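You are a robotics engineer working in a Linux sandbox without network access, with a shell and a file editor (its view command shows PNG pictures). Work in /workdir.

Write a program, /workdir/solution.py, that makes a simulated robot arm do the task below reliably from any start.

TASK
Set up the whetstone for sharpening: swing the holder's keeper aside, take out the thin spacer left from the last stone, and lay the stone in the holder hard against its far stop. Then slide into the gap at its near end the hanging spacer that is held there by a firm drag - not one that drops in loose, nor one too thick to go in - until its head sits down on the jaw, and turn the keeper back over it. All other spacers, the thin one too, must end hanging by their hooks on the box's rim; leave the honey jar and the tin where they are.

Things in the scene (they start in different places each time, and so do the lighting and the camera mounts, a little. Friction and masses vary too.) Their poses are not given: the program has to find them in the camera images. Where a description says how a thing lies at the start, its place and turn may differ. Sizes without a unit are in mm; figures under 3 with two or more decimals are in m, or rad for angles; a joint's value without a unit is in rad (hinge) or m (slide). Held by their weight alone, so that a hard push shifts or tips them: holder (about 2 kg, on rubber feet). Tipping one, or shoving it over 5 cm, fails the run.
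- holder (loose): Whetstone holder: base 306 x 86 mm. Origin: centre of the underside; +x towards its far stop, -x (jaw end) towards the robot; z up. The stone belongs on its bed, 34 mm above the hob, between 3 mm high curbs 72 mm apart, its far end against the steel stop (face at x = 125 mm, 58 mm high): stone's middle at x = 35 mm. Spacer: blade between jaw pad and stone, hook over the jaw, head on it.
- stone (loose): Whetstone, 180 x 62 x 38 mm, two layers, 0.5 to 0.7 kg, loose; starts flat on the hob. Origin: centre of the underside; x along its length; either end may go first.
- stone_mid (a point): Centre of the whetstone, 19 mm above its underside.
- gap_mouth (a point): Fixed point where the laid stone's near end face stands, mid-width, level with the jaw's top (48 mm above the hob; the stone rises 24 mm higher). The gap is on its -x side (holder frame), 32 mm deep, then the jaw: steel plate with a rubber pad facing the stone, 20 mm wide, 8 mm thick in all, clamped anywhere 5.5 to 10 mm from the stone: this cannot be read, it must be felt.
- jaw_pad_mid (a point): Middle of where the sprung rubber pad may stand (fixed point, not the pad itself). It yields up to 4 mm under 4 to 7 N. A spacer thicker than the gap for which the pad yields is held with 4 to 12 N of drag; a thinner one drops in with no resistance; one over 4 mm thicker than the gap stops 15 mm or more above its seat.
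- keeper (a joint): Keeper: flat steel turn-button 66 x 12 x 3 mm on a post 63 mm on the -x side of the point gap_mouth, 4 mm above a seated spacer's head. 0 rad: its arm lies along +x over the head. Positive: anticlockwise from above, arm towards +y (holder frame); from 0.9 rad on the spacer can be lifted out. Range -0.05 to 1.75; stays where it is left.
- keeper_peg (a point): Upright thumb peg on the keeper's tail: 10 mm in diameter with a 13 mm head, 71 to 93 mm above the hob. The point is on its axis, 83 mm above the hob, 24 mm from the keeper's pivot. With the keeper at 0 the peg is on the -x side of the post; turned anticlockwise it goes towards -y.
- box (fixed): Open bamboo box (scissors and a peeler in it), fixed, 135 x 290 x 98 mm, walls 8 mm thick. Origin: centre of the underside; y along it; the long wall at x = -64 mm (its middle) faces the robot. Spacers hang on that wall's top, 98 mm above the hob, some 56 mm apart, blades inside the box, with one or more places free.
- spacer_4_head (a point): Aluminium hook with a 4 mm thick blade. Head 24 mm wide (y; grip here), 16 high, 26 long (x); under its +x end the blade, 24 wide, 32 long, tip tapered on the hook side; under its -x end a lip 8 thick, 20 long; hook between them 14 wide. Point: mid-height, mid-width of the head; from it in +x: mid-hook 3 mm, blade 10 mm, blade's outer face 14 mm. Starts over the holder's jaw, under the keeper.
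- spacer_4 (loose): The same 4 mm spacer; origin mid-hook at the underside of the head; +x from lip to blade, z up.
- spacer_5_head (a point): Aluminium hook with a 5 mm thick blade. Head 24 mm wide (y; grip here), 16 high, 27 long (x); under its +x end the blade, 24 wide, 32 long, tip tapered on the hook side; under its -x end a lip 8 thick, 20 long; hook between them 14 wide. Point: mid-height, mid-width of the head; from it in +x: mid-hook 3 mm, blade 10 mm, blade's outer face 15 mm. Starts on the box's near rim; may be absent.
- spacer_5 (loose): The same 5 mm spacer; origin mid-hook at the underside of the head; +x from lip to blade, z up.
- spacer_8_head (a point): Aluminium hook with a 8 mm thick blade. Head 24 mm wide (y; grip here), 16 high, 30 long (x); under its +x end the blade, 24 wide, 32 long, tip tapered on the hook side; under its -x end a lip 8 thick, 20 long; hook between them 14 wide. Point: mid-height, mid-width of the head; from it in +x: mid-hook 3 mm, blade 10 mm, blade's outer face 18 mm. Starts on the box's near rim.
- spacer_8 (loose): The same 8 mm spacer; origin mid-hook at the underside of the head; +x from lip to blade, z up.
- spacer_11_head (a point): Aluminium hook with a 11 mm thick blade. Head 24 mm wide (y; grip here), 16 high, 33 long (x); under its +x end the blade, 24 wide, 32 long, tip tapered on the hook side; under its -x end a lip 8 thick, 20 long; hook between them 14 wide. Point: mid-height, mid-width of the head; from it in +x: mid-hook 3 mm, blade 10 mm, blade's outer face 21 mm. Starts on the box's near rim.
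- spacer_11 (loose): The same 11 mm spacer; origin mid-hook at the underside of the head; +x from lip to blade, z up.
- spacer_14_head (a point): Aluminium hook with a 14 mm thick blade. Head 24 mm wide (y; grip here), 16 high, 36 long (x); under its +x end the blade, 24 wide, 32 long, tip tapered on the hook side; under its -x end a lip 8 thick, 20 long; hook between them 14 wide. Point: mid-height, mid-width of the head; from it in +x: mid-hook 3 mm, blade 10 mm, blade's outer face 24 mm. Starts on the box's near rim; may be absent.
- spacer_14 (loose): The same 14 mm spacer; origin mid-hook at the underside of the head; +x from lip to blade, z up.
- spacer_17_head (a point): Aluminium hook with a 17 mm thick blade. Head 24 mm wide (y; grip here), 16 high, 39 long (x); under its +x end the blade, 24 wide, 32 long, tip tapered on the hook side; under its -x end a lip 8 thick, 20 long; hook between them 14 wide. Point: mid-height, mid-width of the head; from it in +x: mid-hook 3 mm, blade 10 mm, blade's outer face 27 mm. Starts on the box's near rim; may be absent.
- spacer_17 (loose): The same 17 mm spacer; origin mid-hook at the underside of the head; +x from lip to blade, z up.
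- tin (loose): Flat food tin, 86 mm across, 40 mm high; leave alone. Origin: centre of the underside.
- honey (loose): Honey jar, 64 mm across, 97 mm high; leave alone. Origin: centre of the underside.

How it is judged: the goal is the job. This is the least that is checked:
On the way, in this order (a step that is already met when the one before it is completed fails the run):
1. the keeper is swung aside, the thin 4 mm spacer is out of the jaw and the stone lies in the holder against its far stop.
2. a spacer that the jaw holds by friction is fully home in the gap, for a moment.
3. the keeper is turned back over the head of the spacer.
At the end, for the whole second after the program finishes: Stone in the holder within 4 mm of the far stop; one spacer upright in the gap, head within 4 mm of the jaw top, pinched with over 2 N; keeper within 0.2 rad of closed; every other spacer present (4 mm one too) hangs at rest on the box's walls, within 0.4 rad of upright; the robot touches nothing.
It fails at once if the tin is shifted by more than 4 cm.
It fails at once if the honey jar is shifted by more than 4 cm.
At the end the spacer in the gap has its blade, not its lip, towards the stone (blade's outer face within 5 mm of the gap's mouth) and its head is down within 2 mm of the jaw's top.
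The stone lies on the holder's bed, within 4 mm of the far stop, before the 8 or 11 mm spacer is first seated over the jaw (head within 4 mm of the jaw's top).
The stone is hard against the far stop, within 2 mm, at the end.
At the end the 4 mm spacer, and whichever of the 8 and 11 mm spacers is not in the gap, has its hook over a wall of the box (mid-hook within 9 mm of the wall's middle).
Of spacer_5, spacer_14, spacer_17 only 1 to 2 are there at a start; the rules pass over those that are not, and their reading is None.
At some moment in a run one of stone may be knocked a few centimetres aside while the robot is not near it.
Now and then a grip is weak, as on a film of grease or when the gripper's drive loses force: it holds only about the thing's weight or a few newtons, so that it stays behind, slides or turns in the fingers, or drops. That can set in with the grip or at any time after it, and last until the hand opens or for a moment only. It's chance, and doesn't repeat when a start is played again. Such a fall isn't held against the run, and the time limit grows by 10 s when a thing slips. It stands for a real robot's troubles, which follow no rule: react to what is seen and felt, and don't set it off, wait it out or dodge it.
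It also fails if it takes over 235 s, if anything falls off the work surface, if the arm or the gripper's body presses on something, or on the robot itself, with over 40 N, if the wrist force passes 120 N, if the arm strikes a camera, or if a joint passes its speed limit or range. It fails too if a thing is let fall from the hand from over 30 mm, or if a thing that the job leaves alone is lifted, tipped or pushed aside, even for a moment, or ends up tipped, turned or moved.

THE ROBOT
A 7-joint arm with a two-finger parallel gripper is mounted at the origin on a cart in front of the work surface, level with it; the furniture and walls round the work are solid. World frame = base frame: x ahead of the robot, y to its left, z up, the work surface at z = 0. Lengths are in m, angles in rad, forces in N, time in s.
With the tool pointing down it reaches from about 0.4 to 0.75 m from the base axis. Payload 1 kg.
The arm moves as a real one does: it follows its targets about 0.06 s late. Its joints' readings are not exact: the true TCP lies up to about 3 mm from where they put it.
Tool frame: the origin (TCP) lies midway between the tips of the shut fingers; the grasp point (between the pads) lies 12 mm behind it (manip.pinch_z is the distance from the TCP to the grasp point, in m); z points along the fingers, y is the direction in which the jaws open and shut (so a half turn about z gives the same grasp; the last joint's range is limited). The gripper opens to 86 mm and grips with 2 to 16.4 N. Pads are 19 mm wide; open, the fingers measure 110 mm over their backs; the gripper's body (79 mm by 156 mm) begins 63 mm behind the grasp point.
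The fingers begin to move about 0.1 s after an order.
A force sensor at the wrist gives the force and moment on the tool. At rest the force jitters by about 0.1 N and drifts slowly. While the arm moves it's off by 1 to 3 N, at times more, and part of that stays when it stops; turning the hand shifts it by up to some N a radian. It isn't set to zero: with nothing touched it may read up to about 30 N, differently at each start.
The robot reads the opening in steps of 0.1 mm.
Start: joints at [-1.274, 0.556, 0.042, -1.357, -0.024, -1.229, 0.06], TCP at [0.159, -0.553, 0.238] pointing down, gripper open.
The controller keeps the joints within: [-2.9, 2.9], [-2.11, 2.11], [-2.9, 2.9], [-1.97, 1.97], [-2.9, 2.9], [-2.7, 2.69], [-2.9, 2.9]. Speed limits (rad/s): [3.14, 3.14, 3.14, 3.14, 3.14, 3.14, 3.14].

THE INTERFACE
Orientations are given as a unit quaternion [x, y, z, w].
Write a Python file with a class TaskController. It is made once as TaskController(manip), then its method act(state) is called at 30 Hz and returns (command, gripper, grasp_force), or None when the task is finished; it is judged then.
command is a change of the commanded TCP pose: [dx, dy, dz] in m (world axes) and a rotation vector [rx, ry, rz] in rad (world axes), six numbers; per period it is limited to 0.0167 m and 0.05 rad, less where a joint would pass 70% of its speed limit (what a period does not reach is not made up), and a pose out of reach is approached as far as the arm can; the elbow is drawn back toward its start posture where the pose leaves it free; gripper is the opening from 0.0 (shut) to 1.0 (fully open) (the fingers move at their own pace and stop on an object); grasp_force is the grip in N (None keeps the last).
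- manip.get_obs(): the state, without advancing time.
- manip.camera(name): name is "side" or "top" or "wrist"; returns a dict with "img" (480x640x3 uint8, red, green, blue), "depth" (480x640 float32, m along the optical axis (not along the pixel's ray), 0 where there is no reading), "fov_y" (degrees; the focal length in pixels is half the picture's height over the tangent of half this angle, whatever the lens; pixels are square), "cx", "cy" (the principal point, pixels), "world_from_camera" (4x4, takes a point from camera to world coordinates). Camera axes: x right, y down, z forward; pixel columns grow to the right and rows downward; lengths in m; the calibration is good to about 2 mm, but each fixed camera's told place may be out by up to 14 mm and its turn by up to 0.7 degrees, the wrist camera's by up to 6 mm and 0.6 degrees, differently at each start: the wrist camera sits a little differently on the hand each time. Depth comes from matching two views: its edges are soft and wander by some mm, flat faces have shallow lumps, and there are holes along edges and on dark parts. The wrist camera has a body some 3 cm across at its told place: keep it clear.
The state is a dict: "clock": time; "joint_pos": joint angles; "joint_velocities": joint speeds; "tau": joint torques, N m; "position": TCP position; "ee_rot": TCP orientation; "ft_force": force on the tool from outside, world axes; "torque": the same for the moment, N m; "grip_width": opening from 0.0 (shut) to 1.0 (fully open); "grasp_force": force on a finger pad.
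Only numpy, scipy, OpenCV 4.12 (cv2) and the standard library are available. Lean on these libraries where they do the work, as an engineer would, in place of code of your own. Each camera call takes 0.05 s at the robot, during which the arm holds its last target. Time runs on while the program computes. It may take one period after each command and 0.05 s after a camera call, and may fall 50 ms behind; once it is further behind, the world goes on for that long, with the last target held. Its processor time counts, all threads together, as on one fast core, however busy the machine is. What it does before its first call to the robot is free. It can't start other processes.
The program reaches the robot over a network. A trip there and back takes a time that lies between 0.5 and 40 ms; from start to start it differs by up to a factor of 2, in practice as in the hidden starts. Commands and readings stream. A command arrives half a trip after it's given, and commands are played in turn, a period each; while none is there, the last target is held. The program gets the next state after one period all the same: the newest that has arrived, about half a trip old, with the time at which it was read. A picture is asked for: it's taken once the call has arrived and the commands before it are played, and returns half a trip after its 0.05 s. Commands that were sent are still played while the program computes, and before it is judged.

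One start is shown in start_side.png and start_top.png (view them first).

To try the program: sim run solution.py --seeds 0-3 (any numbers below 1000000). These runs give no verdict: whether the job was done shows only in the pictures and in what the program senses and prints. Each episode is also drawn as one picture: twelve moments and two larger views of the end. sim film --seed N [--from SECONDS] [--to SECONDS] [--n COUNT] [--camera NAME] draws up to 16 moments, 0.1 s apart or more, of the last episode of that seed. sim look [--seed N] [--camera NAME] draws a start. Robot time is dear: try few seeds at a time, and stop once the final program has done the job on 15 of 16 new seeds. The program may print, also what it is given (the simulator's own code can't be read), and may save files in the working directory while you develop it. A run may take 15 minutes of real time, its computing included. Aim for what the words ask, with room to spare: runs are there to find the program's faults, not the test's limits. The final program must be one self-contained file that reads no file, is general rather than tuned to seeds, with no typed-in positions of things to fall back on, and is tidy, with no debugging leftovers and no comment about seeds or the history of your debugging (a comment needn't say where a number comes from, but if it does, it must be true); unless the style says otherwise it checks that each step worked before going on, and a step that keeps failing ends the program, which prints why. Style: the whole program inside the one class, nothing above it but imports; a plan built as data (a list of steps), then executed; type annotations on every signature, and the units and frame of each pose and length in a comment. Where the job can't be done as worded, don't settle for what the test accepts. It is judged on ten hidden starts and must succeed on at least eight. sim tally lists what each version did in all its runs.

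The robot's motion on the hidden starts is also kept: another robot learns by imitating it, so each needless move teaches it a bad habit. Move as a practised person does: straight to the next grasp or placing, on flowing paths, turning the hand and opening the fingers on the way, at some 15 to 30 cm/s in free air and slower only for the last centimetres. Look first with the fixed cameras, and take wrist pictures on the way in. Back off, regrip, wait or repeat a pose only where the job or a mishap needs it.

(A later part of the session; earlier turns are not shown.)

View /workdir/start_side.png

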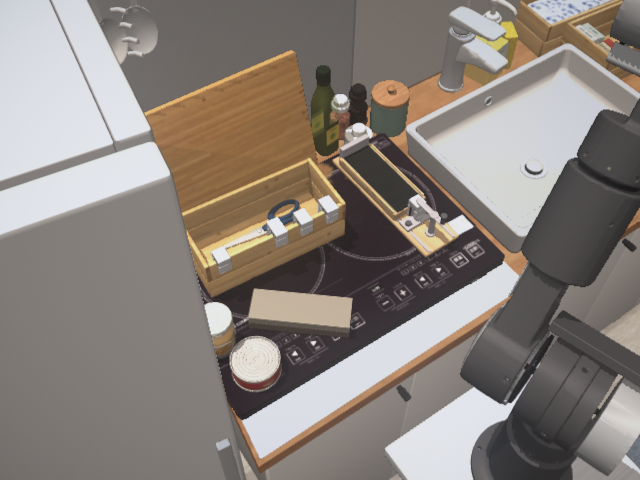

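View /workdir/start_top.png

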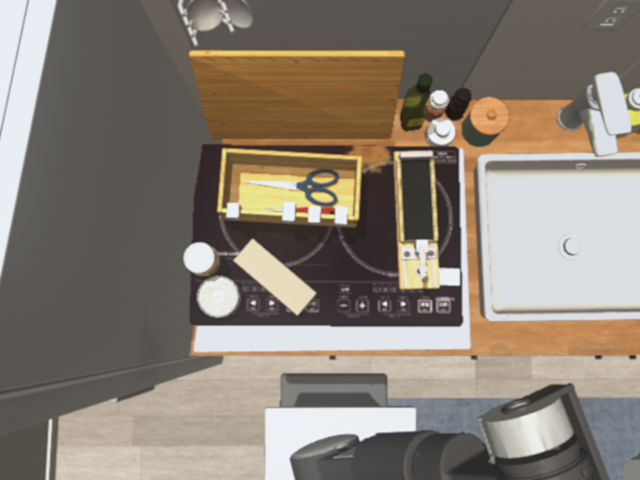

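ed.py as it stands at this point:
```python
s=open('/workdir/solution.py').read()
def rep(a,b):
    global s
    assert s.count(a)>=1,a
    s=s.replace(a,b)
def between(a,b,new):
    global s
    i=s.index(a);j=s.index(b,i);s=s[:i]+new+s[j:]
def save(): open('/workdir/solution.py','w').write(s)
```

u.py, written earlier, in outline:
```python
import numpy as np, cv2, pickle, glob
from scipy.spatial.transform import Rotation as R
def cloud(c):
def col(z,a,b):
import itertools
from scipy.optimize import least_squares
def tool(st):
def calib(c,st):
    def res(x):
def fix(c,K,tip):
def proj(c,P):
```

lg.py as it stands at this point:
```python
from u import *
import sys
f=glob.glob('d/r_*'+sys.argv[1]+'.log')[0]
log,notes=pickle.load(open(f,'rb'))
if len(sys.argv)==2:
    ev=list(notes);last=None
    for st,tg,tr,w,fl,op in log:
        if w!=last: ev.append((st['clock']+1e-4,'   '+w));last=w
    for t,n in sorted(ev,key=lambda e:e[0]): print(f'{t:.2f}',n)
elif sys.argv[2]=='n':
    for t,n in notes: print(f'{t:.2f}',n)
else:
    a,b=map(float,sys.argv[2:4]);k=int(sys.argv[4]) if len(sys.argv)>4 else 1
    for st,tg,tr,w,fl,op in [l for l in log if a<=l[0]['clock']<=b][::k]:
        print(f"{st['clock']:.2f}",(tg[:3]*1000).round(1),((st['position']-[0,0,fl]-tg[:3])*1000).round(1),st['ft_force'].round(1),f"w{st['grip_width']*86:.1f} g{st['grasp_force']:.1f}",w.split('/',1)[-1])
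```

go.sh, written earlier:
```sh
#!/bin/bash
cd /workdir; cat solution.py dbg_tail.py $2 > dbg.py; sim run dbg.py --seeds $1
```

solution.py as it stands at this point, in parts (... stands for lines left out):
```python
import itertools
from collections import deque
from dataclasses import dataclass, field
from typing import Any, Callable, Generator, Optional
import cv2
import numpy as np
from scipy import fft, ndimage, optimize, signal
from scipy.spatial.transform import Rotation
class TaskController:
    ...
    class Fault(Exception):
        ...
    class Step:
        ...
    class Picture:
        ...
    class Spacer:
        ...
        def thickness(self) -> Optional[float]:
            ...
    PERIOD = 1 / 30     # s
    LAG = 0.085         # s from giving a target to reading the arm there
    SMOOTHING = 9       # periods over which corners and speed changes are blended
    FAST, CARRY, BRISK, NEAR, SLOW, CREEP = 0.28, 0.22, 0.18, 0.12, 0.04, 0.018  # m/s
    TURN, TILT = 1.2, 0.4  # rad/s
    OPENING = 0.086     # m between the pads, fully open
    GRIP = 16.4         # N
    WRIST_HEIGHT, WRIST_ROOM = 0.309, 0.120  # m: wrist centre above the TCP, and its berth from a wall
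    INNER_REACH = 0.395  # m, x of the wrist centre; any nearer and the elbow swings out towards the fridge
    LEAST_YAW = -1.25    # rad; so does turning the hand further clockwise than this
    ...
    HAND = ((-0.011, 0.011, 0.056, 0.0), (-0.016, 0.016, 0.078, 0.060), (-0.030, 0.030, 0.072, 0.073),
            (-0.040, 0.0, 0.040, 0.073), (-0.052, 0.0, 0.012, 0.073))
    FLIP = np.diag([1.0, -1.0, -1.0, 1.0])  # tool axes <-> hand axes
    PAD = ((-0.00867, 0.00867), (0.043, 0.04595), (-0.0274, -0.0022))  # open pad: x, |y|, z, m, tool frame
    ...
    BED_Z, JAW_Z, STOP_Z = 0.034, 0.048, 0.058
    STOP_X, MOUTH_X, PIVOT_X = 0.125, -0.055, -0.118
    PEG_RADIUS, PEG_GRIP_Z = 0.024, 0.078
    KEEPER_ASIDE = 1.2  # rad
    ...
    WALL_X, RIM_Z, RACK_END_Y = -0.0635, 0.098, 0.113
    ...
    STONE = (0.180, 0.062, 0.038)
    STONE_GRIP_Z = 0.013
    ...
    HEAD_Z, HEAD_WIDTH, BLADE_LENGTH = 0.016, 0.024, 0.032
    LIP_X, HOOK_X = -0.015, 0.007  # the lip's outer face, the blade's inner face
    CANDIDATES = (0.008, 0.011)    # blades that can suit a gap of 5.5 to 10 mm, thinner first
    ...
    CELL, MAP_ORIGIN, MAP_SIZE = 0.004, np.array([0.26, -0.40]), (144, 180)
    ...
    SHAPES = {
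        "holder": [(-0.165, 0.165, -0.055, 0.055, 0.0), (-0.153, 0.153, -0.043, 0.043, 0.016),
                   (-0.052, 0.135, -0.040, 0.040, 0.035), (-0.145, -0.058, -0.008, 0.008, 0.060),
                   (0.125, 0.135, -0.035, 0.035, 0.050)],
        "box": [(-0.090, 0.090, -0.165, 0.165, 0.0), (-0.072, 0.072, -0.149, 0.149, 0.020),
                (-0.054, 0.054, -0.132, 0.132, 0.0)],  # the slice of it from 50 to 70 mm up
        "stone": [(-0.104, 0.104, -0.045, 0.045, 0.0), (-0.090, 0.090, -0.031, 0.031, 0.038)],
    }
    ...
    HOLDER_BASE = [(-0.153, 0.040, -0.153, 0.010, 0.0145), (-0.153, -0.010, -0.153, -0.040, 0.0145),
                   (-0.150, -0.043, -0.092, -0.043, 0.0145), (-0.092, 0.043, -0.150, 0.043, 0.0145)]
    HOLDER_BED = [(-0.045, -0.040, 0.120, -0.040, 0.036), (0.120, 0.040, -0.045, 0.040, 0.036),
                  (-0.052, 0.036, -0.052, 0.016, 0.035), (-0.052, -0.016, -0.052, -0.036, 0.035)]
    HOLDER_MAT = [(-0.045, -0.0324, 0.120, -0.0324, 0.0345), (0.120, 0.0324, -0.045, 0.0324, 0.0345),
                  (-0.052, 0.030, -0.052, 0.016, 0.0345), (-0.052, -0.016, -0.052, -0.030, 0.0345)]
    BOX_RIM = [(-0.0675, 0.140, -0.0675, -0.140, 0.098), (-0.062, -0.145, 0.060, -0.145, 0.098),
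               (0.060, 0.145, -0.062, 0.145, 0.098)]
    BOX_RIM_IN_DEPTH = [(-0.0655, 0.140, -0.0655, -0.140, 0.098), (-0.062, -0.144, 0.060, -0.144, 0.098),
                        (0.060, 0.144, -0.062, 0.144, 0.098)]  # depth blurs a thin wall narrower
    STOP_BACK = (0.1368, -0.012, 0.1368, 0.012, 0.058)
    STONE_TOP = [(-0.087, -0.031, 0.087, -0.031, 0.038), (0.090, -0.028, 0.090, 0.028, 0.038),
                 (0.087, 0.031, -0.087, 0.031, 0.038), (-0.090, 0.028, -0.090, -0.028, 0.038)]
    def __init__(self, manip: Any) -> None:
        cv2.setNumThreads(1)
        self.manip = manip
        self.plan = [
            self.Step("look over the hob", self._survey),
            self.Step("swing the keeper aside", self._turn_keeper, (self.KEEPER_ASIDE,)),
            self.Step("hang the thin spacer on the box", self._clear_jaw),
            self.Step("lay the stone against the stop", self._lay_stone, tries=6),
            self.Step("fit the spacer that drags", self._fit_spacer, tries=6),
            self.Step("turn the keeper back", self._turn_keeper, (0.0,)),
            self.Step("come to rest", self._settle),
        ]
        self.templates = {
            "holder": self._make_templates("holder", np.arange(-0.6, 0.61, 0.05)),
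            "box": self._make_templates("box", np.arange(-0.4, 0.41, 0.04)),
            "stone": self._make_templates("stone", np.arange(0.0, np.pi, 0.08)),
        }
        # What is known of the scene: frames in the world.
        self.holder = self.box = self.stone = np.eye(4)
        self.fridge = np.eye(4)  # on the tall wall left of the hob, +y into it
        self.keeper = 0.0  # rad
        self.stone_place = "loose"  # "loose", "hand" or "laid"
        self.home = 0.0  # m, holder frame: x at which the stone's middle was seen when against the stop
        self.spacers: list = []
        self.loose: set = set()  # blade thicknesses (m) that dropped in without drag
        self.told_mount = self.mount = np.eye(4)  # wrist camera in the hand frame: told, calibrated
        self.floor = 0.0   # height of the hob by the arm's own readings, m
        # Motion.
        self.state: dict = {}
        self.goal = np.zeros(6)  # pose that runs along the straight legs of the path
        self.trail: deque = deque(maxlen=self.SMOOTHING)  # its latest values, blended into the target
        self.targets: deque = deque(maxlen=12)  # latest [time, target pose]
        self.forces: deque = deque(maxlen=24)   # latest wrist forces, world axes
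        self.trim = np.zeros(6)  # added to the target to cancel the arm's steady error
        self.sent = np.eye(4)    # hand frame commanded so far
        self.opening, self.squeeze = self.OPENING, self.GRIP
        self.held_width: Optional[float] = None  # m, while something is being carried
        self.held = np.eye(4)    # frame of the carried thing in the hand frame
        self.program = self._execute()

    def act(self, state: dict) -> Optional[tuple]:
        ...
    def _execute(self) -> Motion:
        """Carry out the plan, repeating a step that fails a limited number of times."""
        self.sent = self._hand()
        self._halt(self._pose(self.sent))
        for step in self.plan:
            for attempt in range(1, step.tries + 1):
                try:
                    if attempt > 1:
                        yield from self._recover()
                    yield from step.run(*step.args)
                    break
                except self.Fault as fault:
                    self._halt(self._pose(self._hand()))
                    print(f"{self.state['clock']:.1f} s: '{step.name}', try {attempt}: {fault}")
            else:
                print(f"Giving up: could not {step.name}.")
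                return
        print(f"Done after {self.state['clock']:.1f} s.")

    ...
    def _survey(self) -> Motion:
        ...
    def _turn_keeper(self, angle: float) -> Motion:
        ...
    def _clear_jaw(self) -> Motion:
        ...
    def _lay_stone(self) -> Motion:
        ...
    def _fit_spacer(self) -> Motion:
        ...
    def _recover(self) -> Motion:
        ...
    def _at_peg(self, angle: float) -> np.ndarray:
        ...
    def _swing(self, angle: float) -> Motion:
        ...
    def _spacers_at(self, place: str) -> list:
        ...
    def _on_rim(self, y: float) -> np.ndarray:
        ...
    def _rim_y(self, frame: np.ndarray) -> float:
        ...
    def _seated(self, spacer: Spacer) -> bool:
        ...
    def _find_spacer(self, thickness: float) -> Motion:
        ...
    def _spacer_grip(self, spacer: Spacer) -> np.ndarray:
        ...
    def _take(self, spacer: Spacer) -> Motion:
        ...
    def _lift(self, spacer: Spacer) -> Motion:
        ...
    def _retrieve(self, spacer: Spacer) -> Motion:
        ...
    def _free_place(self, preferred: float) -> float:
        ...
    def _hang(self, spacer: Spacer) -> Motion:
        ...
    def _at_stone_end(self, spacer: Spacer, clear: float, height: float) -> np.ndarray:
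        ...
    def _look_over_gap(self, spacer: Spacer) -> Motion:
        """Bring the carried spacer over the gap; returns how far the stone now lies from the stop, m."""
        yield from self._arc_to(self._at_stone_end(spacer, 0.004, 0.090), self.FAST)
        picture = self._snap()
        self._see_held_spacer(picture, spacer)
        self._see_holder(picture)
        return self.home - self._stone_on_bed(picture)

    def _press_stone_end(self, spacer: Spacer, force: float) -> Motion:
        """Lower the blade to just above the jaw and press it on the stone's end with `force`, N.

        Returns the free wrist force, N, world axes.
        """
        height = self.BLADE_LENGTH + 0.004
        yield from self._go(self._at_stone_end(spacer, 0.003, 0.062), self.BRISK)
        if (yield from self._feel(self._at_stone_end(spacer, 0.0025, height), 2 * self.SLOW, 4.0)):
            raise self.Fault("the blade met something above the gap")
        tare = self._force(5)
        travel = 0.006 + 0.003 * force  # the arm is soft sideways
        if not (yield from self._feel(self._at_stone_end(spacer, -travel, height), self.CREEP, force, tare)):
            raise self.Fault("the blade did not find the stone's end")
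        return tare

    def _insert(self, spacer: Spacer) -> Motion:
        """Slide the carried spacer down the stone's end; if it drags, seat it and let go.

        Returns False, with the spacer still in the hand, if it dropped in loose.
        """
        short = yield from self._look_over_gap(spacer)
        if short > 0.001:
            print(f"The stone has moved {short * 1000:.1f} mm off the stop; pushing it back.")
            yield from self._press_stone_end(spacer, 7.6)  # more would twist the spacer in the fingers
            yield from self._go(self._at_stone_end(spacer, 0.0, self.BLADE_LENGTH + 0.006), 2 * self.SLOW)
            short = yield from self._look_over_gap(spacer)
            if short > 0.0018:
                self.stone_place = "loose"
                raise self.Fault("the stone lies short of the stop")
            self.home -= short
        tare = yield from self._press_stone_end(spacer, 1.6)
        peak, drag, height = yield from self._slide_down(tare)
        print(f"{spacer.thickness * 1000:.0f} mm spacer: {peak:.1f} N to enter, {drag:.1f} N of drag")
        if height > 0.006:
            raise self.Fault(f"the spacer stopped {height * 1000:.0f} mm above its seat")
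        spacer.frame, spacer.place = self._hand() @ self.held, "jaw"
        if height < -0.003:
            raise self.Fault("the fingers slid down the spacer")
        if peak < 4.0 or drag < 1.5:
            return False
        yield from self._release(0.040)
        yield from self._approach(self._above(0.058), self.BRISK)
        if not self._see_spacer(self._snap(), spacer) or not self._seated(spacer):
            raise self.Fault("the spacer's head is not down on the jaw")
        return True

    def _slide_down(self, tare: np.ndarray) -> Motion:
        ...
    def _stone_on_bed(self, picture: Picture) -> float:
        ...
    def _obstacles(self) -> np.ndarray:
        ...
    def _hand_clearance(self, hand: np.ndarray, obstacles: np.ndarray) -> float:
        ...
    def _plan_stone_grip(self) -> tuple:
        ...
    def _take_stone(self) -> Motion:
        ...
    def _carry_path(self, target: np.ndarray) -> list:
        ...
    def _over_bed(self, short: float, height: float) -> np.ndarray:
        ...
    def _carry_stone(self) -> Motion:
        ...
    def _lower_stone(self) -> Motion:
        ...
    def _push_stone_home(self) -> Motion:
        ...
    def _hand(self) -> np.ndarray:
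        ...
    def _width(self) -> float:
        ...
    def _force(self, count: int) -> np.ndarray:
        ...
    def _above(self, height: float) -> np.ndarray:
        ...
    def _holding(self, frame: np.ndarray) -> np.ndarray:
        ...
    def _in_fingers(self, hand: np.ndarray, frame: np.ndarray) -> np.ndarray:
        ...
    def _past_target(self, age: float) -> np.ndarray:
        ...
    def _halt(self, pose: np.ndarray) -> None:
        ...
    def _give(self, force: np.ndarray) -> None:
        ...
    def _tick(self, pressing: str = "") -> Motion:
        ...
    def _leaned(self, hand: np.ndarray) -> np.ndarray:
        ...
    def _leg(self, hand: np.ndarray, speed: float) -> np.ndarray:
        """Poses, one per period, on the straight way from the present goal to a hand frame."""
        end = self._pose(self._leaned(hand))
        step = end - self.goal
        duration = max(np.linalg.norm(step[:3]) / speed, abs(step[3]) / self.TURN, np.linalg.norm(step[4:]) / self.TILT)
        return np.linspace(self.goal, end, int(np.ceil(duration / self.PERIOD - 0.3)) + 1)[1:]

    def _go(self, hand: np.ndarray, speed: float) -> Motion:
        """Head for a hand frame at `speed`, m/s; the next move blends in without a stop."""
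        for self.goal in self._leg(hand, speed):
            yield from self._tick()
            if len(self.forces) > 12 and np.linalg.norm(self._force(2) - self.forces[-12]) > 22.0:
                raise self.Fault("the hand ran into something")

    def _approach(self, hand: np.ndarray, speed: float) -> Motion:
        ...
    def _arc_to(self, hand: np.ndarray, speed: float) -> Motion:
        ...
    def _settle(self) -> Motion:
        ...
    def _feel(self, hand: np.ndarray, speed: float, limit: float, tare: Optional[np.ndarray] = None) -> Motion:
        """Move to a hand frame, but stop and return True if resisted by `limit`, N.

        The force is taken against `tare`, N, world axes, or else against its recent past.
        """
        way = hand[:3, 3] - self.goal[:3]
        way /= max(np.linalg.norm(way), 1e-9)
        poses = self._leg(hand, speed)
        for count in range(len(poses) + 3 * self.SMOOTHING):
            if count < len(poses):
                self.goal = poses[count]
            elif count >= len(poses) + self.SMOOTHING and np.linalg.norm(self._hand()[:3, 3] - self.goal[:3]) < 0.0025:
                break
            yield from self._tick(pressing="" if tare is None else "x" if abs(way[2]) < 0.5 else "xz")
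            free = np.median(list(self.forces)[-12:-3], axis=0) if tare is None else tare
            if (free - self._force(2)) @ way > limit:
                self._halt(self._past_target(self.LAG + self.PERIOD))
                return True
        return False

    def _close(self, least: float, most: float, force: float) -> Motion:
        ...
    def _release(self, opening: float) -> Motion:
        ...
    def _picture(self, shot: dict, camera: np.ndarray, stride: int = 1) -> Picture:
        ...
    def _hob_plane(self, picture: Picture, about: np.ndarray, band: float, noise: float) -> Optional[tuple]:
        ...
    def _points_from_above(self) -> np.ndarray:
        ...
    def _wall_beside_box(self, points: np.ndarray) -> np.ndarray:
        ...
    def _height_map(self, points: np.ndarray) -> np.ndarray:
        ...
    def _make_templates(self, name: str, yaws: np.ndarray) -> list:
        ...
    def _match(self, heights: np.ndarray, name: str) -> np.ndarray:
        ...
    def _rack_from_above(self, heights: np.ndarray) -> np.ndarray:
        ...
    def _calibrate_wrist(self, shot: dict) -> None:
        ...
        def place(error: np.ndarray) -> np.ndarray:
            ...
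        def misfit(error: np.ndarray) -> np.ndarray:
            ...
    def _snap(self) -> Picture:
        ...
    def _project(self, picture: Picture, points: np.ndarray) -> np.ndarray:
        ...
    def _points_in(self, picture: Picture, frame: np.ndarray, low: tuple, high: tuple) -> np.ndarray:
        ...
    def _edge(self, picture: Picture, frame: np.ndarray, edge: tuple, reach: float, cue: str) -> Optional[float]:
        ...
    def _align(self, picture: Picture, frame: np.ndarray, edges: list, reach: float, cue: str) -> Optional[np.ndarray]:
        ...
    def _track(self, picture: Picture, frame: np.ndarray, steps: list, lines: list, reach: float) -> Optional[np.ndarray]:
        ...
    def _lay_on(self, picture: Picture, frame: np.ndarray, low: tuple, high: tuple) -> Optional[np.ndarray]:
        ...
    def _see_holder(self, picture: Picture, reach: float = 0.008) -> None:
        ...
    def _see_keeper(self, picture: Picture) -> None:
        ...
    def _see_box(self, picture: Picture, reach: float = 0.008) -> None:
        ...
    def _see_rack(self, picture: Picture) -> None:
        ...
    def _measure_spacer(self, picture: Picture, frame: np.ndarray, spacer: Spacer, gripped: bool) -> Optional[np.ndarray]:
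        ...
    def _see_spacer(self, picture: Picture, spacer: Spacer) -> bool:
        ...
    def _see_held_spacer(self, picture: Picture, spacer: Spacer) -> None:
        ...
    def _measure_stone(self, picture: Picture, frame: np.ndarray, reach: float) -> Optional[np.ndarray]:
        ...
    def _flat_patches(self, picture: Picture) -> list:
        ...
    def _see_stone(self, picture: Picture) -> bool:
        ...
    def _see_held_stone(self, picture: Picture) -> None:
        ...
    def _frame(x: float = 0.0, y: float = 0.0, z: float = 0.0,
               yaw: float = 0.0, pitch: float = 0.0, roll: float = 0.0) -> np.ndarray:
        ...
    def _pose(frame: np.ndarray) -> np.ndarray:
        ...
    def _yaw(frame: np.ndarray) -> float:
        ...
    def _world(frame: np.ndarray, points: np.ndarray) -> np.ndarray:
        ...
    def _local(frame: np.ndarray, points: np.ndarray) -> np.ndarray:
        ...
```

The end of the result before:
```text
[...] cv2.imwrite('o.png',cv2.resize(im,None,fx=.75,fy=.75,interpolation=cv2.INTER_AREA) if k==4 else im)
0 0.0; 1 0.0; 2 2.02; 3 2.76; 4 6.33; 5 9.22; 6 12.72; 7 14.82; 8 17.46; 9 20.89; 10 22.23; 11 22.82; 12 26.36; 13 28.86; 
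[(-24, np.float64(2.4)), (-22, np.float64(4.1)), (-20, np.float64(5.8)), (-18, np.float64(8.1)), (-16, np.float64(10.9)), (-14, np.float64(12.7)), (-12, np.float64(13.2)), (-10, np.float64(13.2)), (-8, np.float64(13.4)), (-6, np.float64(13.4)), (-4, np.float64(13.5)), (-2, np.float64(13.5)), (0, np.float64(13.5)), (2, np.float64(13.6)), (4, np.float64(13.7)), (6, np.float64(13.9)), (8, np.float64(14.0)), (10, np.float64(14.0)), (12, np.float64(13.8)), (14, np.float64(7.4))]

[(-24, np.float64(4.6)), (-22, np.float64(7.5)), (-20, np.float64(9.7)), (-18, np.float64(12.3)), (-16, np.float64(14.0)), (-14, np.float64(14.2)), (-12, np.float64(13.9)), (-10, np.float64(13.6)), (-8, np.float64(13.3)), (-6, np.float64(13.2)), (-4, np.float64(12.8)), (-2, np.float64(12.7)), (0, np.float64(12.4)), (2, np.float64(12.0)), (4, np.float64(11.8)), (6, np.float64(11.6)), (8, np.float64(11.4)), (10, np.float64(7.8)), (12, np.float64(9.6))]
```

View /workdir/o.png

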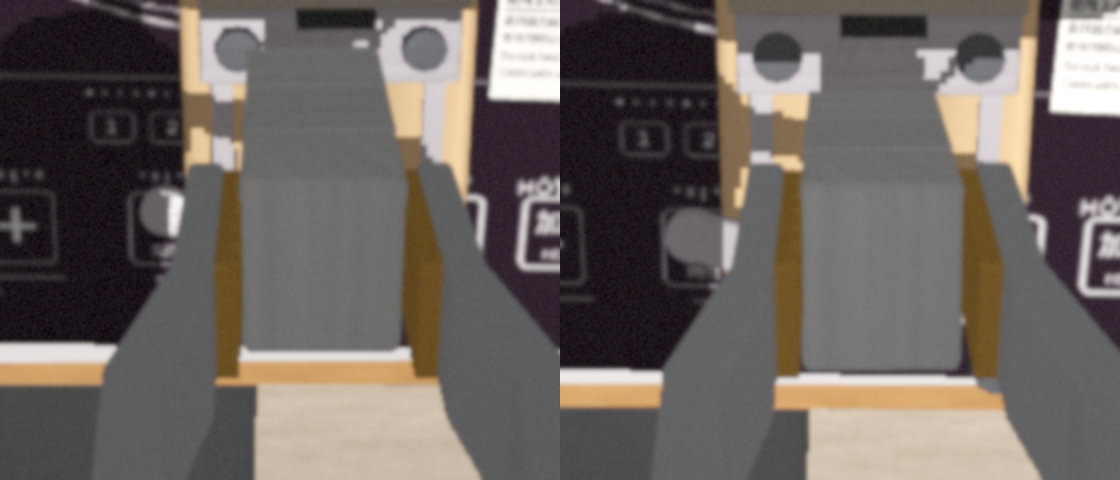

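```bash
cd /workdir && python3 - <<'E'
from ed import *
between("    def _press_stone_end(","    def _insert(self",'''    def _touch_stone_end(self, spacer: Spacer) -> Motion:
        """Lower the blade to just above the jaw and lean it on the stone's end.

        Returns the free wrist force, N, world axes.
        """
        height = self.BLADE_LENGTH + 0.004
        yield from self._go(self._at_stone_end(spacer, 0.007, 0.070), self.NEAR)
        yield from self._go(self._at_stone_end(spacer, 0.007, 0.056), 2 * self.SLOW)
        if (yield from self._feel(self._at_stone_end(spacer, 0.003, height), 2 * self.SLOW, 4.0)):
            raise self.Fault("the blade met something above the gap")
        tare = self._force(5)
        if not (yield from self._feel(self._at_stone_end(spacer, -0.011, height), self.CREEP, 1.6, tare)):
            raise self.Fault("the blade did not find the stone's end")
        return tare

    def _nudge_stone(self, spacer: Spacer, distance: float) -> Motion:
        """Push the stone `distance`, m, towards the stop with the carried blade, and back off."""
        tare = yield from self._touch_stone_end(spacer)
        along, start = self.holder[:3, 0], self._hand()[:3, 3]
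        for _ in range(90):
            # Any more force would twist the spacer in the fingers.
            if (tare - self._force(2)) @ along > 7.6 or (self._hand()[:3, 3] - start) @ along > distance:
                break
            self.goal[:3] += along * self.CREEP * self.PERIOD
            yield from self._tick(pressing="xz")
        back = (self._hand()[:3, 3] - self.goal[:3]) @ along - 0.006
        yield from self._approach(self._frame(*along * back) @ self._above(0.0), self.NEAR)

''')
between("        if short > 0.001:","        peak, drag, height = yield",'''        if short > 0.0018:
            print(f"The stone has moved {short * 1000:.1f} mm off the stop; pushing it back.")
            yield from self._nudge_stone(spacer, short + 0.0015)
            short = yield from self._look_over_gap(spacer)
            if short > 0.0021:
                self.stone_place = "loose"
                raise self.Fault("the stone lies short of the stop")
            self.home -= short
        tare = yield from self._touch_stone_end(spacer)
''')
rep("self._at_stone_end(spacer, 0.004, 0.090)","self._at_stone_end(spacer, 0.007, 0.090)")
rep("""        for self.goal in self._leg(hand, speed):
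            yield from self._tick()
            if len(self.forces) > 12 and np.linalg.norm(self._force(2) - self.forces[-12]) > 22.0:
""","""        way = self._way_to(hand)
        for self.goal in self._leg(hand, speed):
            yield from self._tick()
            if (self.rest_force - self._force(2)) @ way > 22.0:
""")
rep("""        way = hand[:3, 3] - self.goal[:3]
        way /= max(np.linalg.norm(way), 1e-9)
        poses = self._leg(hand, speed)
""","""        way, poses = self._way_to(hand), self._leg(hand, speed)
""")
rep("    def _go(self",'''    def _way_to(self, hand: np.ndarray) -> np.ndarray:
        """Unit vector, world axes, from the present goal to a hand frame."""
        way = hand[:3, 3] - self.goal[:3]
        return way / max(np.linalg.norm(way), 1e-9)

    def _go(self''')
rep("        self.sent = self._hand()\n","        self.sent, self.rest_force = self._hand(), self._force(1)\n")
rep("        self.trim = np.zeros(6)","        self.rest_force = np.zeros(3)           # wrist force at the start, with nothing touched\n        self.trim = np.zeros(6)")
save()
E
python3 - <<'E'
from u import *
for f in glob.glob('d/r_*.log')+glob.glob('old/r_*.log'):
    log,_=pickle.load(open(f,'rb'));F=np.array([l[0]['ft_force'] for l in log if l[3].endswith('go')])-log[0][0]['ft_force'];print(F.min(0).round(1),F.max(0).round(1))
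E
python3 lg.py 3653 | awk '$1>7 && $1<14'
rm old/*; mv d/r_* old; time ./go.sh 3,26,27,28,29,30
```

```text
[-9.7 -5.6 -8.7] [ 3.4  2.9 10.6]
[-1.9 -3.  -6.9] [4.6 2.9 2.4]
[-8.3 -1.9 -7.5] [ 3.2  3.4 10. ]
[-2.1 -3.3 -7.6] [5.1 2.6 8. ]
[-9.1 -2.1 -7.8] [ 2.3  4.7 25.7]
[-1.6 -2.3 -8.3] [4.2 2.7 3.5]
[-4.  -3.4 -6.4] [3.4 3.1 9.9]
[-5.3 -2.4 -7.8] [3.6 2.7 8.5]
[-3.7 -2.5 -7.6] [ 6.7  3.5 10.3]
[-5.2 -2.8 -8.9] [5.7 4.5 9.8]
7.33    clear_jaw/take/close
7.66    clear_jaw/take/lift/go
8.09    recover/release
8.36    recover/go
8.89    recover/retrieve/arc_to/approach/go
9.03    recover/retrieve/arc_to/approach
9.19 _see_spacer lost [-0.0666  0.0034  0.0486 -0.0052  0.      0.    ] [3.739  3.7397]
9.19    clear_jaw/take/go
9.79    clear_jaw/take/feel
10.39    clear_jaw/take/close
10.73    clear_jaw/take/lift/go
11.23    clear_jaw/hang/arc_to/go
11.89    clear_jaw/hang/arc_to/approach/go
12.13    clear_jaw/hang/arc_to/approach
12.29 _see_box [0.6093 0.0857 0.     0.0541 0.     0.    ] -0.0013
12.29 _see_spacer rim [-0.0648 -0.114   0.0983  0.      0.      0.    ] [14.3997]
12.29 _see_spacer rim [-0.0649  0.001   0.0982  0.      0.      0.    ] [11.3191]
12.29 _see_spacer rim [-0.065   0.0563  0.0982  0.      0.      0.    ] [8.3113]
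12.29 _see_held_spacer [ 0.002   0.     -0.0013  0.      0.0009  0.    ]
12.29    clear_jaw/hang/go
12.66    clear_jaw/hang/feel
13.73    clear_jaw/hang/release
13.93    clear_jaw/hang/go
seed 3: ran (57.14 s)
  peaks (forces smoothed over 0.04 s; joint_speed as a share of its limit): {'wrist_N': 15.68, 'joint_speed': 0.47}
  printed:
    /workdir/d/r_28525_3845
    8 mm spacer: 1.5 N to enter, 0.9 N of drag
    37.4 s: 'fit the spacer that drags', try 1: the blade met something above the gap
    The stone has moved 8.1 mm off the stop; pushing it back.
    11 mm spacer: 11.7 N to enter, 6.9 N of drag
    Done after 55.8 s.
seed 26: ran (47.44 s, 0.06 s of it while the program computed)
  peaks (forces smoothed over 0.04 s; joint_speed as a share of its limit): {'wrist_N': 13.16, 'joint_speed': 0.42}
  printed:
    /workdir/d/r_33695_3847
    20.5 s: 'lay the stone against the stop', try 1: the stone lies short of the stop
    8 mm spacer: 6.4 N to enter, 5.5 N of drag
    34.7 s: 'fit the spacer that drags', try 1: the spacer's head is not down on the jaw
    8 mm spacer: 7.8 N to enter, 5.7 N of drag
    Done after 46.1 s.
seed 27: ran (34.9 s)
  peaks (forces smoothed over 0.04 s; joint_speed as a share of its limit): {'wrist_N': 14.07, 'joint_speed': 0.42}
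  printed:
    /workdir/d/r_17312_3848
    8 mm spacer: 7.5 N to enter, 5.5 N of drag
    Done after 33.6 s.
seed 28: ran (37.58 s)
  peaks (forces smoothed over 0.04 s; joint_speed as a share of its limit): {'wrist_N': 10.83, 'joint_speed': 0.45}
  printed:
    /workdir/d/r_56204_3850
    8.2 s: 'hang the thin spacer on the box', try 1: the thing slipped out of the fingers
    8 mm spacer: 8.9 N to enter, 3.4 N of drag
    Done after 36.3 s.
seed 29: ran (34.78 s)
  peaks (forces smoothed over 0.04 s; joint_speed as a share of its limit): {'wrist_N': 12.59, 'joint_speed': 0.38}
  printed:
    /workdir/d/r_44852_3897
    8 mm spacer: 9.4 N to enter, 4.9 N of drag
    Done after 33.5 s.
seed 30: ran (37.73 s)
  peaks (forces smoothed over 0.04 s; joint_speed as a share of its limit): {'wrist_N': 11.43, 'joint_speed': 0.36}
  printed:
    /workdir/d/r_14904_3908
    The stone has moved 1.9 mm off the stop; pushing it back.
    8 mm spacer: 6.3 N to enter, 2.9 N of drag
    Done after 36.4 s.
seed 3 drawn, picture: /workdir/pics/film_70_3.png
seed 26 drawn, picture: /workdir/pics/film_70_26.png
seed 27 drawn, picture: /workdir/pics/film_70_27.png
seed 28 drawn, picture: /workdir/pics/film_70_28.png
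seed 29 drawn, picture: /workdir/pics/film_70_29.png
seed 30 drawn, picture: /workdir/pics/film_70_30.png
6 run

real	3m24.124s
user	0m0.036s
sys	0m0.018s
```

```bash
cd /workdir && python3 lg.py 3845 n | grep -E "stone_on|held_sp|holder"; python3 lg.py 3845 36.4 37.5 2; echo; python3 lg.py 3847 n | grep -E "stone_on|held_s|holder|jaw"; python3 lg.py 3847 18.3 20.1 2;  python3 lg.py 3847 31.8 34.7 2; python3 lg.py 3908 n | grep -E "stone_on|held_sp|holder"; python3 lg.py 3850 7.3 8.3 2
```

```text
2.02 _see_holder [ 0.5157 -0.1434  0.      0.0145  0.      0.    ] 0.0004
2.76 _see_holder [ 0.5155 -0.1432  0.      0.0145  0.      0.    ] 0.0003
6.33 _see_holder [ 0.5161 -0.1432  0.      0.0145  0.      0.    ] 0.0002
9.22 _see_held_spacer [ 0.0023  0.     -0.0017  0.     -0.0003  0.    ]
20.89 _stone_on_bed [ 0.5521 -0.1414  0.0343  0.0126  0.001   0.0016] [ 0.0361  0.0012  0.0343 -0.0019  0.001   0.0016] home 0.0 stop 0.0007 short -0.0004
26.36 _see_held_spacer [-0.0012  0.     -0.0023  0.      0.0028  0.    ]
26.36 _see_holder [ 0.5161 -0.1431  0.      0.0145  0.      0.    ] 0.0
26.36 _stone_on_bed [ 0.5517 -0.1403  0.0345  0.025   0.0016  0.0046] [0.0356 0.0022 0.0345 0.0104 0.0016 0.0046] home 0.0361 stop None short None
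31.32 _see_held_spacer [-0.0019  0.     -0.0023  0.      0.0028  0.    ]
36.62 _see_held_spacer [-0.0002  0.     -0.0049  0.     -0.1147  0.    ]
36.62 _see_holder [ 0.5161 -0.1437  0.      0.0145  0.      0.    ] 0.0001
36.62 _stone_on_bed [ 0.5517 -0.1421  0.0344  0.0109  0.0018  0.0014] [ 0.0356  0.0011  0.0344 -0.0036  0.0018  0.0014] home 0.0361 stop None short None
38.96 _see_held_spacer [-0.0008  0.     -0.0048  0.     -0.1147  0.    ]
44.29 _see_held_spacer [-0.0042  0.     -0.0022  0.     -0.      0.    ]
44.29 _see_holder [ 0.5161 -0.1438  0.      0.0145  0.      0.    ] 0.0001
44.29 _stone_on_bed [ 5.441e-01 -1.419e-01  3.440e-02  1.380e-02 -1.000e-04  1.400e-03] [ 0.028   0.0015  0.0344 -0.0007 -0.0001  0.0014] home 0.0361 stop None short None
47.26 _see_held_spacer [-0.0054  0.     -0.0019  0.     -0.      0.    ]
47.26 _see_holder [ 0.5161 -0.1432  0.      0.0145  0.      0.    ] 0.0001
47.26 _stone_on_bed [ 0.5518 -0.1423  0.0344  0.0189  0.0017  0.0006] [0.0358 0.0004 0.0344 0.0044 0.0017 0.0006] home 0.0361 stop None short None
52.26 _see_holder [ 0.5155 -0.1425  0.      0.0145  0.      0.    ] 0.0003
55.46 _see_holder [ 0.5158 -0.1433  0.      0.0145  0.      0.    ] 0.0001
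36.42 [ 454.9 -113.8  153. ] [16.7 23.9 13.1] [ 2.5 -0.5 -0.6] w24.0 g16.4 insert/look_over_gap/arc_to/approach/go
36.49 [ 448.5 -127.9  147.2] [16.  22.7 13.8] [ 1.8 -1.3 -0.3] w24.0 g16.4 insert/look_over_gap/arc_to/approach
36.56 [ 443.8 -138.1  143. ] [14.5 17.4 13.9] [ 2.5  0.4 -0.3] w24.0 g16.4 insert/look_over_gap/arc_to/approach
36.62 [ 441.4 -143.3  140.8] [10.6  8.7 11. ] [ 1.  -0.5 -0.7] w24.0 g16.4 insert/touch_stone_end/go
36.76 [ 440.6 -144.6  139.5] [6.2 0.6 7.6] [ 1.9 -0.8 -0.4] w24.0 g16.4 insert/touch_stone_end/go
36.83 [ 440.3 -144.6  137.6] [7.5 2.2 7.7] [3.2 1.1 0.1] w24.0 g16.4 insert/touch_stone_end/go
36.89 [ 439.7 -144.7  134.4] [3.6 0.4 6.5] [ 3.  -1.   0.4] w24.0 g16.4 insert/touch_stone_end/go
36.96 [ 439.  -144.7  130.6] [-0.8  1.6  5.2] [ 1.8  0.7 -0.8] w24.0 g16.4 insert/touch_stone_end/go
37.02 [ 438.3 -144.8  126.6] [-0.1  0.2  5.2] [ 2.7  0.1 -0.5] w24.0 g16.4 insert/touch_stone_end/go
37.09 [ 437.8 -144.8  122.1] [ 0.8 -1.5  5.5] [ 3.4 -0.8 -0.6] w24.0 g16.4 insert/touch_stone_end/go
37.16 [ 437.6 -144.8  117.1] [ 0.7 -1.2  5.7] [ 3.3  0.1 -1. ] w24.0 g16.4 insert/touch_stone_end/feel
37.23 [ 437.7 -144.8  111.7] [ 0.4 -1.1  6.1] [ 2.9  0.3 -0.9] w24.0 g16.4 insert/touch_stone_end/feel
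37.29 [ 438.2 -144.8  106.4] [-1.4 -0.8  6.6] [ 2.3  0.6 -0.4] w24.0 g16.4 insert/touch_stone_end/feel
37.36 [ 439.4 -146.1  109. ] [ 0.  -0.  -0.2] [7.  0.6 8.7] w24.0 g16.4 go
37.42 [ 439.4 -146.1  110.4] [-0.4 -0.3 -2.1] [-0.5  1.9 16.6] w24.0 g16.4 go
37.49 [ 439.4 -146.1  114.3] [-0.5 -0.3 -6. ] [ 0.9  2.1 14.4] w24.0 g16.4 go

1.98 _see_holder [ 0.5583 -0.1943  0.      0.0298  0.      0.    ] -0.0005
2.65 _see_holder [ 0.5575 -0.1958  0.      0.0298  0.      0.    ] -0.0003
5.99 _see_holder [ 0.5598 -0.1952  0.      0.0298  0.      0.    ] -0.0005
5.99 _see_spacer jaw [-0.0673 -0.0005  0.0485  0.0202  0.      0.    ] [4.504]
9.07 _see_held_spacer [ 0.002   0.     -0.0026  0.      0.0006  0.    ]
14.50 _see_held_stone [ 0.0007  0.     -0.0122  0.     -0.0081  0.    ]
17.01 _see_held_stone [ 0.0008  0.     -0.0123  0.     -0.0089  0.    ]
20.52 _stone_on_bed [ 5.931e-01 -1.939e-01  3.450e-02  3.160e-02  3.500e-03 -2.000e-04] [ 0.0333  0.0003  0.0345  0.0018  0.0035 -0.0002] home 0.0 stop -0.0003 short 0.0013
23.01 _see_held_stone [ 0.0019  0.     -0.0122  0.     -0.0066  0.    ]
23.43 _see_held_stone [ 0.001   0.     -0.0122  0.     -0.0051  0.    ]
26.64 _stone_on_bed [ 0.5933 -0.1922  0.0345  0.0263  0.0029 -0.0009] [ 0.0335  0.0021  0.0345 -0.0035  0.0029 -0.0009] home 0.0333 stop -0.0004 short 0.0011
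30.32 _see_held_spacer [-0.0007  0.     -0.0022  0.      0.0001  0.    ]
30.32 _see_holder [ 0.5599 -0.1967  0.      0.0298  0.      0.    ] -0.0004
30.32 _stone_on_bed [ 0.5928 -0.1941  0.0344  0.0623 -0.0019  0.0029] [ 0.033   0.0016  0.0344  0.0325 -0.0019  0.0029] home 0.0335 stop None short None
34.67 _see_spacer jaw [-0.0708 -0.0013  0.0497  0.0007 -0.0041 -0.006 ] [8.3657 8.2707 7.9919]
35.62 _see_spacer jaw [-0.0698 -0.0008  0.0495  0.0007 -0.0041 -0.006 ] [8.3657 8.2707 7.9919]
37.90 _see_held_spacer [-0.0022  0.     -0.0019  0.      0.001   0.    ]
37.90 _see_holder [ 0.5598 -0.1959  0.      0.0298  0.      0.    ] -0.0005
37.90 _stone_on_bed [ 5.936e-01 -1.945e-01  3.450e-02  5.570e-02 -4.000e-04  2.500e-03] [ 0.0337  0.0004  0.0345  0.0259 -0.0004  0.0025] home 0.0335 stop None short None
41.84 _see_spacer jaw [-0.071  -0.0029  0.0489  0.0018 -0.0055 -0.006 ] [8.3657 8.2707 7.9919 7.6388]
42.58 _see_holder [ 0.556  -0.1957  0.      0.0298  0.      0.    ] -0.0004
45.69 _see_holder [ 0.5584 -0.1959  0.      0.0298  0.      0.    ] -0.0005
18.32 [ 591.3 -194.3   52.4] [ 0.1 -0.  -1.6] [ 3.1 -1.8 -9.8] w62.2 g16.4 push_stone_home/feel
18.38 [ 591.5 -194.3   52.4] [ 0.9 -0.6  0.4] [ 3.9 -1.5 -9.5] w62.2 g16.4 push_stone_home/feel
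18.45 [ 592.1 -194.3   52.4] [ 0.5 -0.7  1.4] [ 3.5 -1.8 -9.4] w62.2 g16.4 push_stone_home/feel
18.52 [ 593.1 -194.2   52.4] [-0.3 -0.5  1.2] [ 3.3 -1.6 -9.3] w62.2 g16.4 push_stone_home/feel
18.58 [ 594.2 -194.2   52.4] [-1.3 -0.4  0.3] [ 2.7 -2.3 -9.7] w62.2 g16.4 push_stone_home/feel
18.65 [ 595.4 -194.2   52.4] [-2.5 -0.2 -0.7] [ 2.9 -2.2 -9.7] w62.2 g16.4 push_stone_home/feel
18.72 [ 596.6 -194.1   52.4] [-3.7  0.3 -1.4] [ 2.8 -2.  -9.9] w62.2 g16.4 push_stone_home/feel
18.78 [ 597.8 -194.1   52.4] [-4.9  0.6 -1.9] [ 1.6 -1.7 -8.9] w62.2 g16.4 push_stone_home/feel
18.85 [ 598.9 -194.1   52.4] [-5.9  0.3 -1.4] [ 0.2 -1.5 -9.5] w62.2 g16.4 push_stone_home/feel
18.92 [ 597.5 -194.1   52.2] [-4.4  0.4 -1.1] [-1.7 -1.7 -9.8] w62.2 g16.4 push_stone_home
18.98 [ 596.8 -194.1   51.8] [-3.7  0.4 -0.3] [ -2.5  -1.5 -11.1] w62.2 g16.4 push_stone_home
19.05 [ 595.5 -193.9   51. ] [-1.8 -0.3  1.9] [ -3.5  -1.3 -10.3] w62.2 g16.4 push_stone_home
19.12 [ 594.1 -193.6   50. ] [-0.4 -0.6  3. ] [ -3.   -1.5 -10.2] w62.2 g16.4 push_stone_home
19.18 [ 593.1 -193.4   48.8] [ 0.5 -0.7  3.6] [-2.  -1.5 -9.7] w62.2 g16.4 push_stone_home
19.25 [ 592.7 -193.2   47.6] [ 1.  -0.9  4.5] [-1.8 -1.7 -8.8] w62.2 g16.4 push_stone_home
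19.32 [ 592.2 -193.1   46.4] [ 1.5 -0.9  5.1] [-1.9 -1.5 -7.7] w62.2 g16.4 push_stone_home
19.38 [ 591.6 -193.1   45.2] [ 2.1 -1.1  5.5] [-1.8 -1.7 -7.2] w62.2 g16.4 push_stone_home
19.45 [ 591.2 -193.1   44. ] [ 2.3 -1.1  5.3] [-1.8 -1.9 -7.3] w62.2 g16.4 push_stone_home
19.52 [ 591.  -193.    42.8] [ 2.6 -1.1  5.1] [-0.4 -1.9 -4.2] w62.2 g16.4 push_stone_home
19.58 [ 588.9 -193.    43.7] [ 4.7 -1.2  4.1] [-1.  -1.3 -1.6] w62.2 g16.4 push_stone_home
19.65 [ 587.5 -193.1   43.7] [ 6.3 -1.1  3.4] [ 1.5 -1.9 -2.5] w62.2 g16.4 push_stone_home
19.72 [ 587.5 -193.1   43.7] [ 6.3 -1.1  3.3] [ 4.2 -3.2 -7.3] w62.2 g16.4 release
19.78 [ 587.5 -193.1   43.7] [ 5.7 -0.7  3.2] [ 4.9 -2.9 -5.4] w62.2 g16.4 release
19.85 [ 587.5 -193.1   43.7] [ 4.7 -0.3  3.3] [ 3.3 -1.9 -3. ] w65.3 g0.0 release
19.92 [ 587.5 -193.1   45. ] [ 4.3 -0.2  1.8] [ 4.  -1.8 -3.2] w74.9 g0.0 go
19.98 [ 587.5 -193.1   50. ] [ 3.2  0.1 -3.7] [ 4.  -1.9 -3.5] w80.2 g0.0 go
20.05 [ 587.5 -193.1   60. ] [  0.5   0.6 -13.2] [ 3.5 -1.7 -4.1] w81.5 g0.0 go
31.80 [ 492.  -199.3   86.2] [-3.1  0.3  0.4] [ 3.6 -1.7 -3.7] w24.0 g16.4 insert/touch_stone_end/feel
31.87 [ 493.2 -199.2   86.2] [-3.5  0.   0.6] [ 3.  -1.4 -3.4] w24.0 g16.4 insert/touch_stone_end/feel
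31.93 [ 494.3 -199.1   86.2] [-4.5 -0.2  0.3] [ 1.5 -1.5 -2.9] w24.0 g16.4 insert/touch_stone_end/feel
32.00 [ 492.3 -199.2   86.1] [-2.4 -0.2  0.2] [ 0.3 -0.9 -2.3] w24.0 g16.4 insert/slide_down
32.07 [ 491.1 -199.3   85.4] [-1.2 -0.2  0.5] [-0.1 -1.2 -3.1] w24.0 g16.4 insert/slide_down
32.13 [ 489.5 -199.3   84.2] [ 0.6 -0.3  1.7] [-1.6 -1.  -1. ] w24.0 g16.4 insert/slide_down
32.20 [ 487.4 -199.4   82.5] [ 2.6 -0.6  2.2] [-1.4 -1.2 -1.7] w24.0 g16.4 insert/slide_down
32.27 [ 485.9 -199.4   80.6] [ 3.9 -0.6  2. ] [ 0.2 -2.2 -2.8] w24.0 g16.4 insert/slide_down
32.33 [ 485.5 -199.4   78.7] [4.1 0.6 2.2] [ 2.4 -2.3 -3.7] w24.0 g16.4 insert/slide_down
32.40 [ 485.5 -199.4   76.9] [3.8 2.1 2.9] [ 3.  -1.4 -4.8] w24.0 g16.4 insert/slide_down
32.47 [ 485.5 -199.4   75. ] [3.8 2.1 4.8] [ 2.9 -1.8 -4.3] w24.0 g16.4 insert/slide_down
32.53 [ 485.5 -199.4   73.1] [3.8 1.5 6. ] [ 2.7 -2.  -3.6] w24.0 g16.4 insert/slide_down
32.60 [ 485.7 -199.4   71.3] [2.5 2.3 5. ] [ 2.7 -1.6 -4.1] w24.0 g16.4 insert/slide_down
32.67 [ 485.5 -199.4   69.4] [2.  2.7 4. ] [ 3.8 -1.2 -3.6] w24.0 g16.4 insert/slide_down
32.73 [ 485.6 -199.4   67.5] [2.4 2.1 3.7] [ 4.5 -0.9 -2.8] w24.0 g16.4 insert/slide_down
32.80 [ 486.2 -199.4   65.7] [2.2 0.9 4. ] [ 5.6 -0.7 -2.3] w24.0 g16.4 insert/slide_down
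32.87 [ 487.3 -199.4   63.8] [ 1.6 -0.4  4.2] [ 6.  -1.2 -1.7] w24.0 g16.4 insert/slide_down
32.93 [ 488.5 -199.3   61.9] [ 0.9 -1.3  4.3] [ 6.1 -1.5 -0.3] w24.0 g16.4 insert/slide_down
33.00 [ 489.5 -199.3   60.1] [ 0.1 -1.9  4.5] [ 5.3 -1.2  1.6] w24.0 g16.4 insert/slide_down
33.07 [ 490.4 -199.3   58.2] [-0.8 -2.4  3.9] [ 5.6 -1.8  0.4] w24.0 g16.4 insert/slide_down
33.13 [ 491.3 -199.3   56.4] [-1.6 -2.7  3.3] [ 5.1 -1.8 -0.7] w24.0 g16.4 insert/slide_down
33.20 [ 491.8 -199.2   54.7] [-2.1 -2.8  3.3] [ 4.2 -2.   0.4] w24.0 g16.4 insert/slide_down
33.27 [ 492.  -199.2   53.3] [-2.3 -3.   2.9] [ 3.9 -1.6  0.6] w24.0 g16.4 insert/slide_down
33.33 [ 491.9 -199.2   52.2] [-2.2 -3.2  2.8] [ 2.5 -1.2  1. ] w24.0 g16.4 insert/slide_down
33.40 [ 491.1 -199.3   51.4] [-1.3 -3.3  2.8] [ 0.8 -0.5  1.9] w24.0 g16.4 insert/slide_down
33.47 [ 490.  -199.3   50.7] [-0.2 -3.4  2.8] [ 1.  -1.1  1.8] w24.0 g16.4 insert/slide_down
33.53 [ 489.1 -199.3   50. ] [ 0.7 -3.5  2.6] [ 1.7 -2.2  2.1] w24.0 g16.4 insert/slide_down
33.60 [ 488.8 -199.3   49.3] [ 0.9 -3.4  2.3] [ 3.6 -2.9  1.1] w24.0 g16.4 insert/slide_down
33.67 [ 488.9 -199.3   48.7] [ 0.8 -3.2  2.4] [ 4.2 -4.2  0.6] w24.0 g16.4 insert/slide_down
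33.73 [ 489.1 -199.3   48. ] [ 0.6 -3.1  2.9] [ 4.3 -5.8  0.2] w24.0 g16.4 insert/slide_down
33.80 [ 489.2 -199.3   47.3] [ 0.5 -2.9  3.5] [ 3.9 -7.7  0.6] w24.0 g16.4 insert/slide_down
33.87 [ 489.1 -199.3   46.7] [ 0.7 -2.8  4.2] [ 2.8 -8.9  3.7] w24.0 g16.4 insert/slide_down
33.93 [ 489.  -199.3   46. ] [ 0.8 -2.8  4.8] [ 3.2 -9.   6.1] w24.0 g16.4 insert/slide_down
34.00 [ 489.7 -202.1   50.8] [ 0.  0. -0.] [ 3.1 -9.1  8.3] w24.0 g16.4 insert/release
34.07 [ 489.7 -202.1   50.8] [-0.   0.1  0. ] [  5.8 -10.8   3.8] w24.0 g16.4 insert/release
34.13 [ 489.7 -202.1   50.8] [-0.8  2.1 -0.3] [ 5.9 -8.1  0.8] w27.1 g3.3 insert/release
34.20 [ 489.7 -202.1   51.8] [-2.5  6.3 -2.8] [ 4.2 -5.1 -0.8] w35.8 g2.2 insert/approach/go
34.27 [ 489.7 -202.1   55.6] [-2.5  8.  -6.6] [ 4.6 -5.1 -2.8] w38.9 g1.7 insert/approach/go
34.33 [ 489.7 -202.1   63.4] [ -2.7   8.5 -14.2] [ 6.1 -5.1 -4.9] w39.8 g1.5 insert/approach/go
34.40 [ 489.7 -202.1   74. ] [ -4.5   9.9 -21.1] [ 3.6 -3.4 -6.3] w40.0 g1.1 insert/approach/go
34.47 [ 489.7 -202.1   85.6] [ -4.4  10.4 -23.4] [ 2.9 -1.3 -3.8] w40.0 g0.0 insert/approach/go
34.53 [ 489.7 -202.1   96.2] [ -0.7  10.2 -20.8] [ 4.2 -1.9 -3.3] w40.0 g0.0 insert/approach
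34.60 [ 489.7 -202.1  103.9] [  0.8   9.7 -15.8] [ 3.4 -1.9 -3.2] w40.0 g0.0 insert/approach
34.67 [ 490.8 -193.    98.4] [0. 0. 0.] [ 2.3 -2.1 -3.4] w40.0 g0.0 release
2.02 _see_holder [ 0.5451 -0.1578  0.      0.0042  0.      0.    ] 0.0007
2.73 _see_holder [ 0.5436 -0.1587  0.      0.0042  0.      0.    ] 0.0006
6.28 _see_holder [ 0.5453 -0.1581  0.      0.0042  0.      0.    ] 0.0004
9.15 _see_held_spacer [ 0.0016  0.     -0.0026  0.      0.      0.    ]
21.15 _stone_on_bed [ 5.799e-01 -1.561e-01  3.420e-02  3.000e-04  1.900e-03 -1.300e-03] [ 0.0346  0.0018  0.0342 -0.0038  0.0019 -0.0013] home 0.0 stop -0.0004 short -0.0
25.42 _see_held_spacer [-0.0011  0.     -0.0017  0.     -0.0019  0.    ]
25.42 _see_holder [ 0.5453 -0.1591  0.      0.0042  0.      0.    ] 0.0004
25.42 _stone_on_bed [ 5.779e-01 -1.563e-01  3.430e-02  1.800e-03 -1.000e-04 -1.500e-03] [ 0.0327  0.0027  0.0343 -0.0024 -0.0001 -0.0015] home 0.0346 stop None short None
28.12 _see_held_spacer [-0.004   0.     -0.0012  0.      0.0998  0.    ]
28.12 _see_holder [ 0.5453 -0.1591  0.      0.0042  0.      0.    ] 0.0004
28.12 _stone_on_bed [ 5.796e-01 -1.562e-01  3.420e-02  8.100e-03  4.000e-04  1.200e-03] [0.0343 0.0027 0.0342 0.0039 0.0004 0.0012] home 0.0346 stop None short None
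32.92 _see_holder [ 0.5416 -0.1582  0.      0.0042  0.      0.    ] 0.0005
36.05 _see_holder [ 0.5443 -0.1582  0.      0.0042  0.      0.    ] 0.0005
7.31 [ 476.9 -168.    50.8] [0.  0.  2.4] [-5.7  3.4  9.5] w40.0 g0.0 take/feel
7.38 [ 476.9 -168.    50.6] [-0.3  0.2  1. ] [-5.9  3.5  9.4] w40.0 g0.0 take/feel
7.44 [ 476.9 -168.    50.6] [-0.3  0.3  0.5] [-5.9  3.5  9.1] w40.0 g0.0 take/close
7.51 [ 476.9 -168.    50.6] [-0.   0.3  0.5] [-5.8  3.5  9.4] w40.0 g0.0 take/close
7.58 [ 476.9 -168.    50.6] [0.  0.4 0.4] [-5.8  3.2  9.6] w39.3 g0.0 take/close
7.64 [ 476.9 -168.    50.6] [-0.2  0.6  0.2] [-6.1  3.2  9.6] w31.3 g0.0 take/close
7.71 [ 476.9 -168.    50.6] [-0.1  0.6  0.2] [-6.4  3.1  9.5] w24.0 g16.4 take/close
7.78 [ 476.9 -168.    50.7] [-0.1  0.6  0.1] [-5.8  3.  10.1] w24.0 g16.4 take/lift/go
7.84 [ 476.9 -168.    51.6] [-0.1  0.6 -0.9] [-5.8  3.6 10.5] w24.0 g16.4 take/lift/go
7.91 [ 476.9 -168.    54.1] [-0.1  0.6 -3.4] [-5.5  3.8 10.1] w24.1 g6.9 take/lift/go
7.97 [ 476.9 -168.    58.2] [-0.4  0.6 -7.5] [-5.5  3.4  9.7] w24.1 g3.6 take/lift/go
8.04 [ 476.9 -168.    63.2] [ -2.7   0.9 -11.4] [-6.   2.6  8.4] w24.1 g3.4 take/lift/go
8.11 [ 476.9 -168.    69.6] [ -4.    1.  -13.2] [-5.9  3.3  9.2] w24.1 g3.4 take/lift/go
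8.18 [ 476.9 -168.    78.1] [ -3.3   1.2 -15.3] [-6.3  3.4  8.4] w23.8 g3.3 take/lift/go
8.24 [ 474.2 -166.9   66.5] [ 0.9 -0.3  4.4] [-5.6  3.8  8.8] w6.8 g0.0 release
```

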